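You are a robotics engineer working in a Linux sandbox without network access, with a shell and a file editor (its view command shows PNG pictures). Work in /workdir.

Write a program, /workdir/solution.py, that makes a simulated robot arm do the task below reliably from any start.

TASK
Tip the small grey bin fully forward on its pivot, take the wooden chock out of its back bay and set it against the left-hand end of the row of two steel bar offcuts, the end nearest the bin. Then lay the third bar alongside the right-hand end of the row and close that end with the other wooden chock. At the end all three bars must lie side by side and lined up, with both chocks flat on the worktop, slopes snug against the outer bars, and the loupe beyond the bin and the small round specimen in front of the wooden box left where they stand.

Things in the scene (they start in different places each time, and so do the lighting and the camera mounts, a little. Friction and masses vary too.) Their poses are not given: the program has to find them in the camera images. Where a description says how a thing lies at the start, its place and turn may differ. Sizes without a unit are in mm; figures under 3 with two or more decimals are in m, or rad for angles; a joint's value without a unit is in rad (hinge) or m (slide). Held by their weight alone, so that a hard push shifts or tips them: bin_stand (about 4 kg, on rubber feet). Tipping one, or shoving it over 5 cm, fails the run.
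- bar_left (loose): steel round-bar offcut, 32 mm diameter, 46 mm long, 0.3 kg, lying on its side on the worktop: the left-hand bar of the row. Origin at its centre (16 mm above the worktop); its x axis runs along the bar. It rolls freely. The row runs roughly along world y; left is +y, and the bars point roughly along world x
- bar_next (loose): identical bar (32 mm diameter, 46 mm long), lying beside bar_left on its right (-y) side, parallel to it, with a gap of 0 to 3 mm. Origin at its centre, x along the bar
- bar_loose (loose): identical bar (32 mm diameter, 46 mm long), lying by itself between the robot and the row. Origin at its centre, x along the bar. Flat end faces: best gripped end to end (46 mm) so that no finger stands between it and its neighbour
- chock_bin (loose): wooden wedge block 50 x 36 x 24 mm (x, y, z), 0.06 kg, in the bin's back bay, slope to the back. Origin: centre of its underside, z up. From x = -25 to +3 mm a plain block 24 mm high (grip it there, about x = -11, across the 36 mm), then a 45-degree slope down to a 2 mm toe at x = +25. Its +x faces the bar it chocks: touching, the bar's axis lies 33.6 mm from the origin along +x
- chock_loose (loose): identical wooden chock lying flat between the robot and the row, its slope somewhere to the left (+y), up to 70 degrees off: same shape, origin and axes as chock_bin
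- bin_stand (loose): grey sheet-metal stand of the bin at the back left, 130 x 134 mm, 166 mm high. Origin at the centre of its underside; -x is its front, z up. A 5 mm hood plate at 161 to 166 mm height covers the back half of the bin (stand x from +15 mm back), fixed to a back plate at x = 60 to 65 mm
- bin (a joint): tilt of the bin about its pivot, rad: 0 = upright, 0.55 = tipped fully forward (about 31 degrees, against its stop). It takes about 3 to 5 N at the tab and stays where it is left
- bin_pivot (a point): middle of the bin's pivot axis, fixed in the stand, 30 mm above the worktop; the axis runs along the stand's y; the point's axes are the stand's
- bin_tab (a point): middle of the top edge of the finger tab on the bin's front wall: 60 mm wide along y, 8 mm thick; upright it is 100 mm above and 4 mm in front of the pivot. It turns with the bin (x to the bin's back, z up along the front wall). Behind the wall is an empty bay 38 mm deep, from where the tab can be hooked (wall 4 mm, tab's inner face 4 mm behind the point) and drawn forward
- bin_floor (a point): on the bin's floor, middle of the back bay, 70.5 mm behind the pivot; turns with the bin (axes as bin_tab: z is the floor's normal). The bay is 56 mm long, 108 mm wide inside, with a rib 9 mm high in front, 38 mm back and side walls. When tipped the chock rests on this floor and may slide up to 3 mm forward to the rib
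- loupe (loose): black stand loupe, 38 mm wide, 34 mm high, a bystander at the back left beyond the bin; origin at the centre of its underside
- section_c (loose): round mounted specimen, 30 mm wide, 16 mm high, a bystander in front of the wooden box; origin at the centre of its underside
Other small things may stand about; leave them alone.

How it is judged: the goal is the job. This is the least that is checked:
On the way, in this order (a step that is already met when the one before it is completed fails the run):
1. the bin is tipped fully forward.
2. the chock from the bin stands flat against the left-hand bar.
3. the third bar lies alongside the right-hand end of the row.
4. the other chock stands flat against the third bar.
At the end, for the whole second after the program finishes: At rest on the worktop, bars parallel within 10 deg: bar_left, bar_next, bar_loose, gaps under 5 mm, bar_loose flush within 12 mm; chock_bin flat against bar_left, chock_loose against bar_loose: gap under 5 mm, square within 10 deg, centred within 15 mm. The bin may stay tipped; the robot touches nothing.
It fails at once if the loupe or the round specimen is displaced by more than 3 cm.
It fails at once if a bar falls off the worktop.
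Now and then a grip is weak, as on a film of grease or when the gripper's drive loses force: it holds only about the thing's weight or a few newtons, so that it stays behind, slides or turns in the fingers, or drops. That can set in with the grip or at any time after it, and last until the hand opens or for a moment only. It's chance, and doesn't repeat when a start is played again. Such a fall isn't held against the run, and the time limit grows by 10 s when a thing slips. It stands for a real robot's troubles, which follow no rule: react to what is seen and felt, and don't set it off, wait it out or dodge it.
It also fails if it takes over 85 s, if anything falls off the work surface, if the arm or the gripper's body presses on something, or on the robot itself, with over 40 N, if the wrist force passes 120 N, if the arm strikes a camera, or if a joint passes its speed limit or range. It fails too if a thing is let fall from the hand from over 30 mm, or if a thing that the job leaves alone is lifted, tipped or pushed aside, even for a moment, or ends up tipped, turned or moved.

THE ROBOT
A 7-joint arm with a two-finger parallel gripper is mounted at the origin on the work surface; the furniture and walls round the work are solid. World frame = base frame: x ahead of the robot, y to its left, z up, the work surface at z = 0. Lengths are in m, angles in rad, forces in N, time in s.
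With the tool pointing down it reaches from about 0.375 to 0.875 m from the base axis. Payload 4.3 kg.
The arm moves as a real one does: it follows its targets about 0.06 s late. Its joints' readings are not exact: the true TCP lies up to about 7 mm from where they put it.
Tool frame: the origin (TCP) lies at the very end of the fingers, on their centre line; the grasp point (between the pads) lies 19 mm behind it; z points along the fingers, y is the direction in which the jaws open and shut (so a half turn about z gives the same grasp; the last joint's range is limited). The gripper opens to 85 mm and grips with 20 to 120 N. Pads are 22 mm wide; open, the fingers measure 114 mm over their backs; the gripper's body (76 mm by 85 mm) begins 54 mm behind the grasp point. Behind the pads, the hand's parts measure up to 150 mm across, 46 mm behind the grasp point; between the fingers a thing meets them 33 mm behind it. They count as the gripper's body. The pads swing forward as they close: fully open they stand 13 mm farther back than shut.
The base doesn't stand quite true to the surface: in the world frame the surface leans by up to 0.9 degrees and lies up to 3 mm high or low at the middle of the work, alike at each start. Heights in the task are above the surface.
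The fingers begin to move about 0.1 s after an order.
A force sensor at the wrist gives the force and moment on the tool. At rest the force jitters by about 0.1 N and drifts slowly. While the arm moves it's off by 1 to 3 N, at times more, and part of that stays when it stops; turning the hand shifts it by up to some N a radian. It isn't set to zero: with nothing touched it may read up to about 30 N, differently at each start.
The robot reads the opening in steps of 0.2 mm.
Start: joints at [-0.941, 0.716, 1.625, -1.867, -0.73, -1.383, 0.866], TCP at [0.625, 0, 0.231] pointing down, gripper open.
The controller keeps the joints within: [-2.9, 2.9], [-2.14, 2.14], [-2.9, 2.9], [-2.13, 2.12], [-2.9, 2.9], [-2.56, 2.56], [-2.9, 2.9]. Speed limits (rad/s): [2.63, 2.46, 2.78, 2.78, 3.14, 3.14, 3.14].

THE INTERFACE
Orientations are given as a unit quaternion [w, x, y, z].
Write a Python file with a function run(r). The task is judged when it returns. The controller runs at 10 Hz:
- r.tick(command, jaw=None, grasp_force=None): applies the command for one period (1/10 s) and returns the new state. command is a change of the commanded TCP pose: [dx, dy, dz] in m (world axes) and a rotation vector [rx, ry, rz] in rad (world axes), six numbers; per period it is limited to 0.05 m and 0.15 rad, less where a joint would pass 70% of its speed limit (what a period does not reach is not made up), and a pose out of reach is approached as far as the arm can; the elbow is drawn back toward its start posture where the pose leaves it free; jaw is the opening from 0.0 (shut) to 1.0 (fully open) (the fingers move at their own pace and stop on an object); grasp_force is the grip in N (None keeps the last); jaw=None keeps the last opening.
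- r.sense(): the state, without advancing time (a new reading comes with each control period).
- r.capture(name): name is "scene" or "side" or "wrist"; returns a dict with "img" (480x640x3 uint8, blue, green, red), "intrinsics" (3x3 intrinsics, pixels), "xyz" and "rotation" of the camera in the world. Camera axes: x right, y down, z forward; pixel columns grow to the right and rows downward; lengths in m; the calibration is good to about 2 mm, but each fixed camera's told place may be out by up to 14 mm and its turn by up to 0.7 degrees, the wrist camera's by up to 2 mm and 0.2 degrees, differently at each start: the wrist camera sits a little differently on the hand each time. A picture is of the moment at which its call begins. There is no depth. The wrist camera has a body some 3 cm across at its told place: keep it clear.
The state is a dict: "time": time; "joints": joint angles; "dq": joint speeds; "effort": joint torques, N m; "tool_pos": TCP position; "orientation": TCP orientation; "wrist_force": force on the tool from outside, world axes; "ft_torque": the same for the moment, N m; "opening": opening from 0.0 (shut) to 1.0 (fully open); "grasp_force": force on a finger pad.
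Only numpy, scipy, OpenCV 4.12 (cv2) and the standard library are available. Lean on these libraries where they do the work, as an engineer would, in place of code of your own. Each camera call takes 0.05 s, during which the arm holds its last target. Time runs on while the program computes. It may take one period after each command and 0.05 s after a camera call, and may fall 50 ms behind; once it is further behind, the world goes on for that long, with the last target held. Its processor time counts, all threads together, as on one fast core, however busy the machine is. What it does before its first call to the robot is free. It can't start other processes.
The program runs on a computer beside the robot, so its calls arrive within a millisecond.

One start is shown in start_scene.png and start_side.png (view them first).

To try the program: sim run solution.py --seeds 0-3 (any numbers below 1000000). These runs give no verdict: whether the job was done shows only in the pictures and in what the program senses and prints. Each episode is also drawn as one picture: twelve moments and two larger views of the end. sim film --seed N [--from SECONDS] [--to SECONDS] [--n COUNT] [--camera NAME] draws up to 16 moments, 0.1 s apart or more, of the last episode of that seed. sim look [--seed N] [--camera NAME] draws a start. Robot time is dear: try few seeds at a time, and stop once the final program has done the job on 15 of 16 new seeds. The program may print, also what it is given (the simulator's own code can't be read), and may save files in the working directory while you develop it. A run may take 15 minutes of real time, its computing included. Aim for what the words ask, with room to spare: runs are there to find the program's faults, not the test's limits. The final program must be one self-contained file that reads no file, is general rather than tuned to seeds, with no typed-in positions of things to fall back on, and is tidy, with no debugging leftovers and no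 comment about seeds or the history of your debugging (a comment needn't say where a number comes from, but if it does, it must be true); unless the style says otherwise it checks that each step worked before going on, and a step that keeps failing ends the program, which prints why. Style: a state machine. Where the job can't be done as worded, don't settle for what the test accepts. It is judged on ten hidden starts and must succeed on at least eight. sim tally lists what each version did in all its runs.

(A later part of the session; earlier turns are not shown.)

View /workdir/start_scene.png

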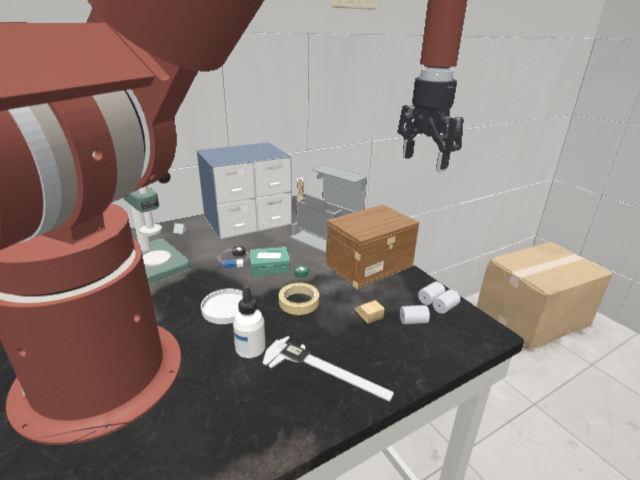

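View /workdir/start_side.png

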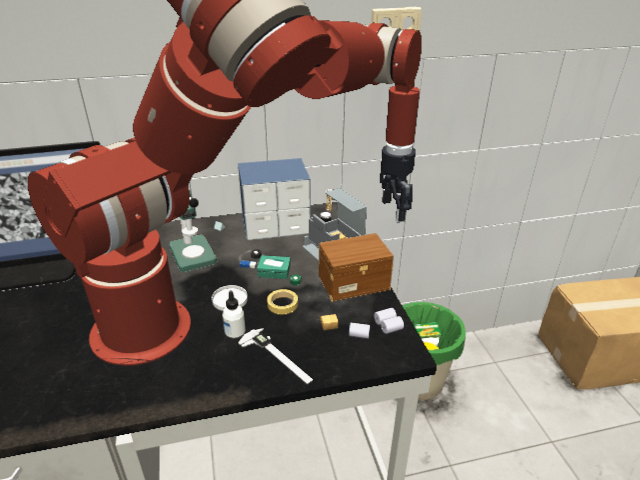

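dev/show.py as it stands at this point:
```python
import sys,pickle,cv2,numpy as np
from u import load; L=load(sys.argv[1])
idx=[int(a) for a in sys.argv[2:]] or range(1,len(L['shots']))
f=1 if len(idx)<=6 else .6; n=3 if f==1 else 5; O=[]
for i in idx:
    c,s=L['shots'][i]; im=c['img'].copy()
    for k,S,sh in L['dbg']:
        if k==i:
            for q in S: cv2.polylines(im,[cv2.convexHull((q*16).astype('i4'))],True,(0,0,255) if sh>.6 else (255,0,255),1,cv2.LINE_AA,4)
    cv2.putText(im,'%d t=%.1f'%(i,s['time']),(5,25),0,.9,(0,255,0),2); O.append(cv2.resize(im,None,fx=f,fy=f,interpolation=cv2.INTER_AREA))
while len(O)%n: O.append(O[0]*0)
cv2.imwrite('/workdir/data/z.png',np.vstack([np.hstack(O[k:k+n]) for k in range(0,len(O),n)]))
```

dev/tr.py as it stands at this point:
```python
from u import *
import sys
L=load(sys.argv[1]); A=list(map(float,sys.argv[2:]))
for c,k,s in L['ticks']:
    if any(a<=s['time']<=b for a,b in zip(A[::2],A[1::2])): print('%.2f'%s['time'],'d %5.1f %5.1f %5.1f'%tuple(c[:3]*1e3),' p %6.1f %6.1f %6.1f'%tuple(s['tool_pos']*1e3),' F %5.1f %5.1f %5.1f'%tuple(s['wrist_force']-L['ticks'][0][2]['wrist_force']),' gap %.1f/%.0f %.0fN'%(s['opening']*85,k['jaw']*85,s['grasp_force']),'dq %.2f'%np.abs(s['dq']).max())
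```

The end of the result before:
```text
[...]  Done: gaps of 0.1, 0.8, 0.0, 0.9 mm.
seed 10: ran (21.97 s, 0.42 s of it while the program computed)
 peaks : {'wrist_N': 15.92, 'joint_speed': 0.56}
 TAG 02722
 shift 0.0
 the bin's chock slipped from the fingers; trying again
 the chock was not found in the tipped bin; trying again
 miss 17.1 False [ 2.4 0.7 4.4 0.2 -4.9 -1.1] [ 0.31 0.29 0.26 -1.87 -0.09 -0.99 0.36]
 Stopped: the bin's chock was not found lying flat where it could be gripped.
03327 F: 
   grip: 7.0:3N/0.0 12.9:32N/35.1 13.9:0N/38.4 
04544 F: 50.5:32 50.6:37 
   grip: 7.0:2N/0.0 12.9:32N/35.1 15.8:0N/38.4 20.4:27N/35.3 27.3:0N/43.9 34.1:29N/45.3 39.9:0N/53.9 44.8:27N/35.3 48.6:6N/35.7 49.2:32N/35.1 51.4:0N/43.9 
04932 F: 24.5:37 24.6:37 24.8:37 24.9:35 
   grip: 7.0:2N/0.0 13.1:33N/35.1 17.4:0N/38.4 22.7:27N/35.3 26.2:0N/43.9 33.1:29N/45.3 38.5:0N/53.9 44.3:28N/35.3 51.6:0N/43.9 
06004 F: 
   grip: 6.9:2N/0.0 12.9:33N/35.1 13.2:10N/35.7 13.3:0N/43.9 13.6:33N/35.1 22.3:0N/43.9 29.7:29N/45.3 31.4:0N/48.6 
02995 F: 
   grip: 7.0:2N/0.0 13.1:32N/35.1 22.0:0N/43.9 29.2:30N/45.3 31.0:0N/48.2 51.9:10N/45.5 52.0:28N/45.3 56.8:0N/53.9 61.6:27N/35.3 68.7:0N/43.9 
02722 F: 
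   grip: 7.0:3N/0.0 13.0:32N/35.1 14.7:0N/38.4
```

```bash
cd /workdir/dev; python3 show.py 03327 4 5 6; cp ../data/z.png a.png; python3 show.py 02722 4 5 6;  cp ../data/z.png b.png; python3 show.py 06004 9 10 11 12; cp ../data/z.png c.png; python3 show.py 02995 10 11 12;  python3 -c "
import cv2,numpy as np
cv2.imwrite('../data/z.png',np.vstack([cv2.imread(f)[:480] for f in('a.png','b.png','c.png','../data/z.png')]))"; sed -n '/^seed 8/,/^seed 10/p' ../data/last.txt | sed -n '/INJECT/,$p' | cut -c1-170 | head -40; python3 tr.py 02995 34.5 40; cd ..; sim film --seed 6 --from 31 --to 34 --n 8 --camera side; sim tally | tail -2
```

View /workdir/data/z.png

```text
    INJECT 30.825 [ 0.4732 -0.1336  0.0503]
             the third bar slipped from the fingers; trying again
     31.2 s  search
           10 bars 0 0.98 [ 0.4898 -0.1845 -0.0009  1.7958  0.    ]
           10 bars 0 1.0 [ 0.5526 -0.1305 -0.0011  1.75    0.    ] [ 0.5594 -0.1663 -0.0011  1.7219  0.    ]
           10 bars 0 0.98 [ 0.4898 -0.1845 -0.0009  1.7958  0.    ]
           10 bars 0 1.0 [ 0.5526 -0.1305 -0.0011  1.75    0.    ] [ 0.5594 -0.1663 -0.0011  1.7219  0.    ]
           10 track [-0.0017  0.0007 -0.     -0.0772] 0.98 1.0 [ 0.5472 -0.0945 -0.0011 -1.4758  0.    ]
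    ROW [('next ', array([  4.4,  -0.3, -28.2])), ("bin's", array([  2.7,   1.1, -84.2]))]
     32.8 s  pick
    lean 0 0.012
           11 bars 0 0.99 [ 0.4904 -0.1867  0.0011  1.7979  0.    ]
           11 bars 0 0.98 [ 0.5529 -0.1327 -0.0003  1.7453  0.    ] [ 0.5599 -0.169  -0.0003  1.722   0.    ]
    free [np.float64(0.004597383947889631), np.float64(0.02554089784788873)]
             the third bar was not gripped; trying again
     38.8 s  pick
    lean 0 0.012
           12 bars 0 0.97 [ 0.4905 -0.1867  0.001   1.7962  0.    ]
           12 bars 0 0.96 [ 0.5529 -0.1327 -0.0002  1.7449  0.    ] [ 0.5599 -0.169  -0.0002  1.721   0.    ]
    free [np.float64(0.005283010203598691), np.float64(0.0252451822913208)]
             the third bar was not gripped; trying again
     43.5 s  pick
    lean 0 0.012
           13 bars 0 0.98 [ 0.4905 -0.1867  0.001   1.7971  0.    ]
           13 bars 0 0.96 [ 0.553  -0.1327 -0.0002  1.7452  0.    ] [ 0.5599 -0.169  -0.0002  1.7217  0.    ]
    free [np.float64(0.004465278754339573), np.float64(0.024481660945608018)]
             the third bar was not gripped; trying again
     48.1 s  pick
    lean 0 0.012
           14 bars 0 0.97 [ 0.4904 -0.1865  0.0015  1.7966  0.    ]
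           14 bars 0 0.97 [ 0.553  -0.1326 -0.0002  1.7465  0.    ] [ 0.56   -0.1689 -0.0002  1.7219  0.    ]
    free [np.float64(0.005194491880076389), np.float64(0.025166241590063386)]
     52.1 s  carry
           15 track [ 0.     -0.0018] 0.94 0.8 [ 0.4934 -0.1871  0.0425  1.796   0.    ]
           15 track [ 0.     -0.0018] 0.94 0.8 [ 0.4934 -0.1871  0.0425  1.796   0.    ]
    held 0.0019357375127953026
     53.6 s  lower
           16 track [-0.      0.0002] 0.94 0.8 [ 0.5674 -0.2044  0.0383  1.7219  0.    ]
           16 track [-0.      0.0002] 0.94 0.8 [ 0.5674 -0.2044  0.0383  1.7219  0.    ]
    held 0.00037038226565350445
34.52 d   0.5  -0.3  -4.0  p  492.2 -182.9   71.9  F  -0.5   0.3   1.0  gap 58.8/59 0N dq 0.09
34.62 d   0.7  -0.4  -5.1  p  492.7 -184.9   67.1  F  -0.8   0.0   0.4  gap 58.8/59 0N dq 0.16
34.73 d   0.8  -0.4  -6.0  p  491.7 -187.2   60.2  F  -1.1  -0.2   0.9  gap 58.8/59 0N dq 0.15
34.83 d   0.5  -0.3  -4.0  p  491.0 -187.0   53.3  F  -1.0  -0.0   0.6  gap 58.8/59 0N dq 0.12
34.92 d   0.3  -0.1  -2.0  p  491.1 -185.7   49.3  F  -0.6  -0.4  -0.4  gap 58.8/59 0N dq 0.05
35.02 d   0.0  -0.0  -0.0  p  491.8 -185.0   48.6  F  -0.2  -0.5   0.4  gap 58.8/59 0N dq 0.00
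35.12 d   0.0   0.0  -0.3  p  491.8 -185.0   48.6  F  -0.4  -0.3   0.2  gap 58.8/59 0N dq 0.00
35.23 d   0.0   0.0  -0.7  p  492.2 -185.0   48.7  F  -0.5  -0.0   0.6  gap 58.8/59 0N dq 0.02
35.33 d   0.0   0.0  -1.0  p  492.8 -185.5   48.7  F  -0.8  -0.5   0.6  gap 58.8/59 0N dq 0.03
35.42 d   0.0   0.0  -1.3  p  493.1 -186.4   48.7  F  -0.8  -0.7   0.9  gap 58.8/59 0N dq 0.04
35.52 d   0.0   0.0  -1.7  p  493.5 -187.0   48.2  F  -0.5  -0.4   0.8  gap 58.8/59 0N dq 0.04
35.62 d   0.0   0.0  -2.0  p  493.6 -186.8   46.3  F  -0.6  -0.4   0.2  gap 58.8/59 0N dq 0.05
35.73 d   0.0   0.0  -2.0  p  493.2 -186.3   43.3  F  -0.5  -0.2   0.1  gap 58.8/59 0N dq 0.06
35.83 d   0.0   0.0  -2.0  p  492.7 -185.9   40.4  F   0.3  -0.5   0.4  gap 58.8/59 0N dq 0.05
35.92 d   0.0   0.0  -2.0  p  492.6 -185.8   38.1  F  -0.2  -0.2   0.2  gap 58.8/59 0N dq 0.04
36.02 d   0.0   0.0  -2.0  p  492.7 -185.9   36.3  F  -0.5  -0.4   0.4  gap 58.8/59 0N dq 0.04
36.12 d   0.0   0.0  -2.0  p  492.8 -186.0   34.5  F  -0.6  -0.4   0.1  gap 58.8/59 0N dq 0.04
36.23 d   0.0   0.0  -2.0  p  492.8 -186.1   32.6  F  -0.5  -0.5   0.7  gap 58.8/59 0N dq 0.04
36.33 d   0.0   0.0  -2.0  p  492.8 -186.0   30.5  F  -0.4  -0.3   0.6  gap 58.8/59 0N dq 0.04
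36.42 d   0.0   0.0  -2.0  p  492.7 -186.0   28.4  F  -0.6  -0.6   0.3  gap 58.8/59 0N dq 0.04
36.52 d   0.0   0.0  -2.0  p  492.8 -186.0   26.4  F  -0.8  -0.2   0.3  gap 58.8/59 0N dq 0.04
36.62 d   0.0   0.0  -2.0  p  492.8 -186.0   24.4  F  -0.7  -0.6   0.5  gap 58.8/59 0N dq 0.04
36.73 d   0.0   0.0  -2.0  p  492.8 -186.0   22.5  F  -0.1  -0.6   0.6  gap 58.8/59 0N dq 0.04
36.83 d   0.0   0.0  -2.0  p  492.8 -186.0   20.5  F  -0.8  -0.3   0.1  gap 58.8/59 0N dq 0.04
36.92 d   0.0   0.0  -2.0  p  492.7 -186.0   18.5  F  -0.5  -0.3   0.8  gap 58.8/59 0N dq 0.04
37.02 d   0.0   0.0  -2.0  p  492.7 -186.0   16.4  F  -0.4  -0.4   0.9  gap 58.8/59 0N dq 0.04
37.12 d   0.0   0.0  -1.7  p  492.6 -186.0   14.5  F  -0.5  -0.7   0.7  gap 58.8/59 0N dq 0.04
37.23 d   0.0   0.0  -1.3  p  492.5 -185.9   12.9  F  -0.8  -0.7   0.6  gap 58.8/59 0N dq 0.03
37.33 d   0.0   0.0  -1.0  p  492.4 -185.9   11.7  F  -0.5  -0.5   0.5  gap 58.8/59 0N dq 0.02
37.42 d   0.0   0.0  -0.7  p  492.5 -185.9   11.0  F  -0.6  -0.1   3.9  gap 58.8/59 1N dq 0.01
37.52 d   0.0   0.0  -0.3  p  492.4 -186.0   10.6  F  -1.2   0.2   9.4  gap 58.8/59 3N dq 0.01
37.62 d   0.0   0.0   0.0  p  492.4 -186.0   10.5  F  -1.9   0.3  11.0  gap 58.8/59 4N dq 0.00
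37.73 d   0.0  -0.0   2.5  p  492.4 -186.0   10.5  F  -1.6   0.4  10.5  gap 58.8/59 4N dq 0.00
37.83 d   0.0   0.0   4.0  p  493.1 -185.6   11.7  F  -0.2  -0.6  -0.4  gap 58.8/59 0N dq 0.08
37.92 d   0.0   0.0   5.2  p  492.2 -184.4   15.9  F  -0.9  -0.4  -0.4  gap 58.8/59 0N dq 0.16
38.02 d   0.0   0.0   6.7  p  492.6 -183.9   23.3  F  -0.7   0.5   0.3  gap 58.8/59 0N dq 0.17
38.12 d   0.0   0.0   8.8  p  493.1 -184.7   32.2  F   0.1  -0.3   0.8  gap 58.8/59 0N dq 0.19
38.23 d   0.0   0.0  10.0  p  492.5 -185.7   42.2  F  -0.7  -0.9  -0.9  gap 58.8/59 0N dq 0.22
38.33 d   0.0   0.0  10.0  p  492.9 -186.3   52.9  F  -0.5  -0.4   0.7  gap 58.8/59 0N dq 0.22
38.42 d   0.0   0.0   8.3  p  493.7 -186.5   63.0  F   0.3   0.0   0.4  gap 58.8/59 0N dq 0.18
38.52 d   0.0   0.0   5.8  p  494.0 -186.7   70.5  F   0.3   0.2  -0.2  gap 58.8/59 0N dq 0.13
38.62 d   0.0   0.0   3.3  p  493.7 -186.7   74.8  F  -0.5  -0.1   1.0  gap 58.8/59 0N dq 0.07
38.73 d   0.0   0.0   0.5  p  493.2 -186.5   76.0  F  -0.4  -0.3   0.2  gap 58.8/59 0N dq 0.01
38.83 d   0.0   0.0   0.0  p  493.1 -186.5   76.0  F  -0.6  -0.1   0.2  gap 58.8/59 0N dq 0.00
38.92 d  -2.3  -0.5  -0.0  p  492.7 -186.4   75.9  F  -0.2  -0.4   0.8  gap 58.8/64 0N dq 0.09
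39.02 d   0.0   0.0   0.0  p  489.9 -187.4   75.3  F  -1.0  -0.4   0.3  gap 63.9/64 0N dq 0.08
39.17 d   0.2   0.0  -2.0  p  490.2 -187.8   75.1  F  -0.5  -0.2   0.4  gap 63.9/59 0N dq 0.06
39.27 d   0.4   0.1  -4.0  p  492.5 -186.8   74.2  F  -0.6  -0.2   1.1  gap 58.6/59 0N dq 0.09
39.38 d   0.6   0.1  -6.0  p  493.9 -187.3   69.9  F  -0.5  -0.6   0.8  gap 58.6/59 0N dq 0.14
39.48 d   0.6   0.1  -6.3  p  493.8 -187.4   62.2  F   0.5  -0.6  -0.4  gap 58.6/59 0N dq 0.17
39.58 d   0.4   0.1  -4.3  p  493.2 -186.7   54.5  F  -0.6  -0.9   0.3  gap 58.6/59 0N dq 0.13
39.67 d   0.2   0.0  -2.3  p  492.5 -185.6   49.8  F  -0.9  -0.2   0.1  gap 58.6/59 0N dq 0.05
39.77 d   0.0   0.0  -0.2  p  492.5 -185.1   48.7  F  -0.3  -0.1   0.6  gap 58.6/59 0N dq 0.01
39.88 d   0.0   0.0  -0.3  p  492.3 -185.0   48.7  F  -0.7  -0.2   0.4  gap 58.6/59 0N dq 0.00
39.98 d   0.0   0.0  -0.7  p  492.7 -185.1   48.8  F  -0.5  -0.4   0.1  gap 58.6/59 0N dq 0.03
picture: /workdir/pics/part_2_6.png
version 10, dev/t.py: 6 runs, on seeds 2-3,5-6,8,10; peak wrist force 37 N, highest fall 38 mm, largest shift of a thing to be left alone 0 mm
The program as it stands hasn't run.
```

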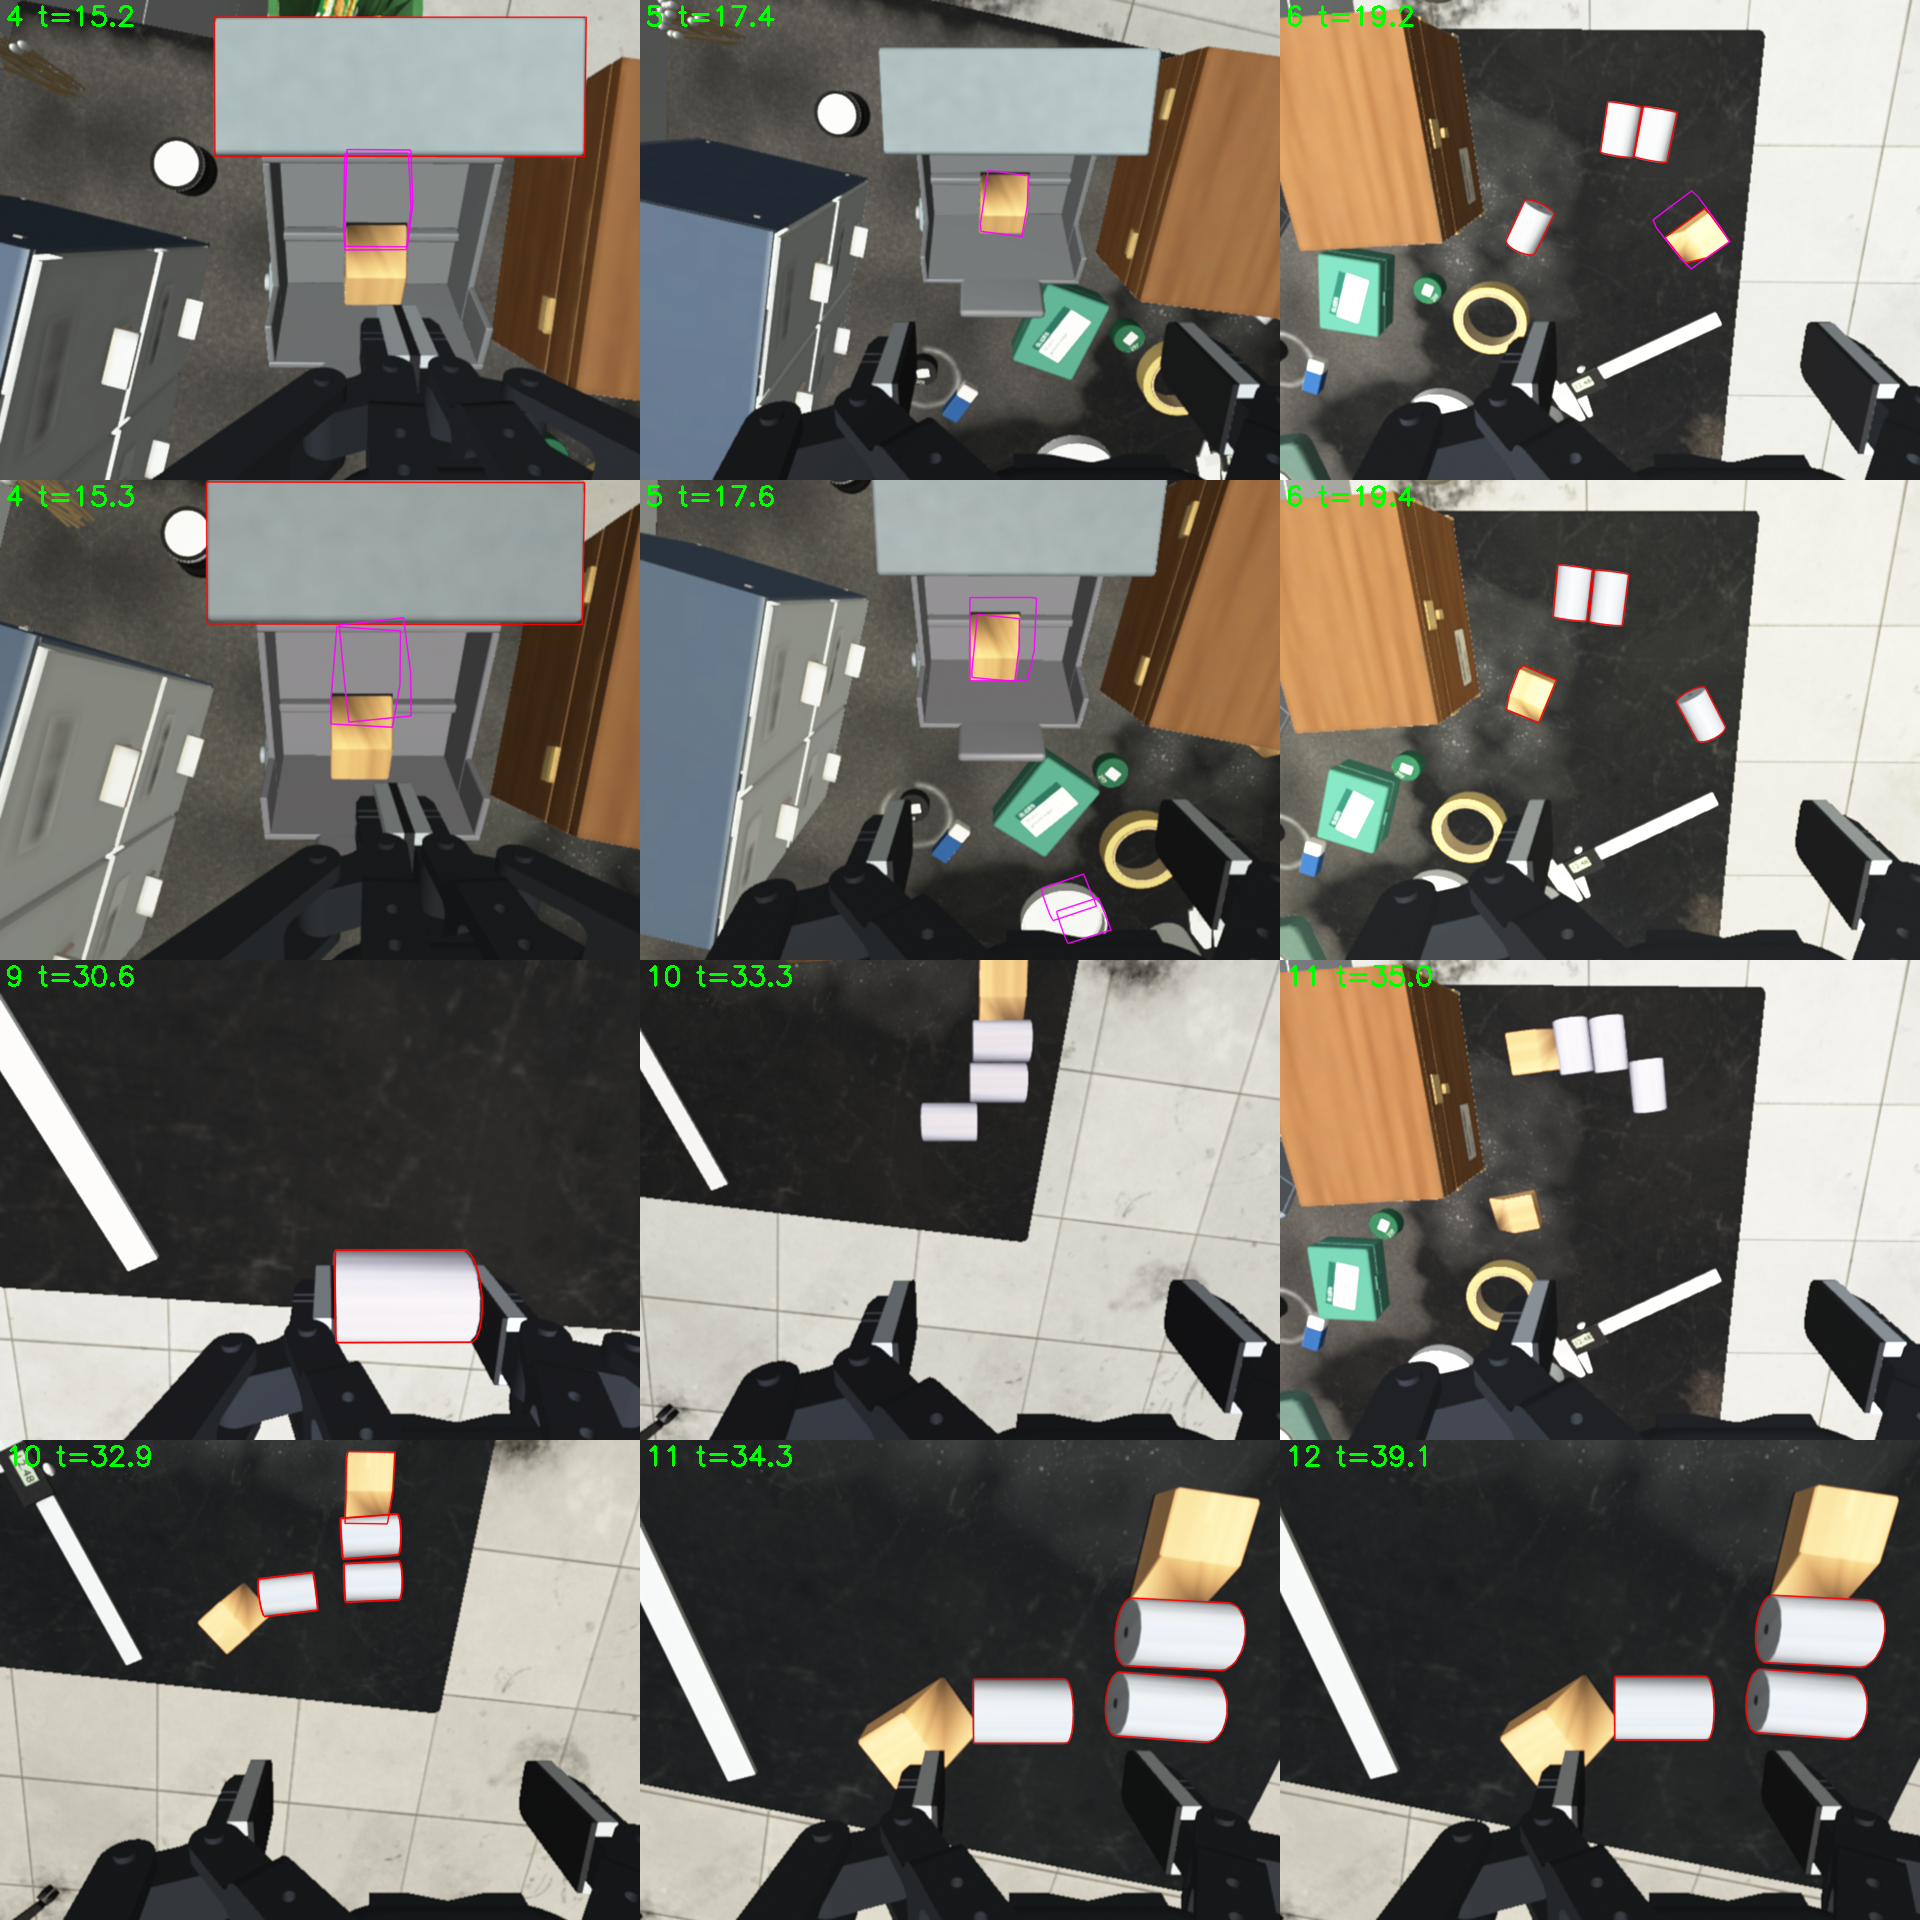

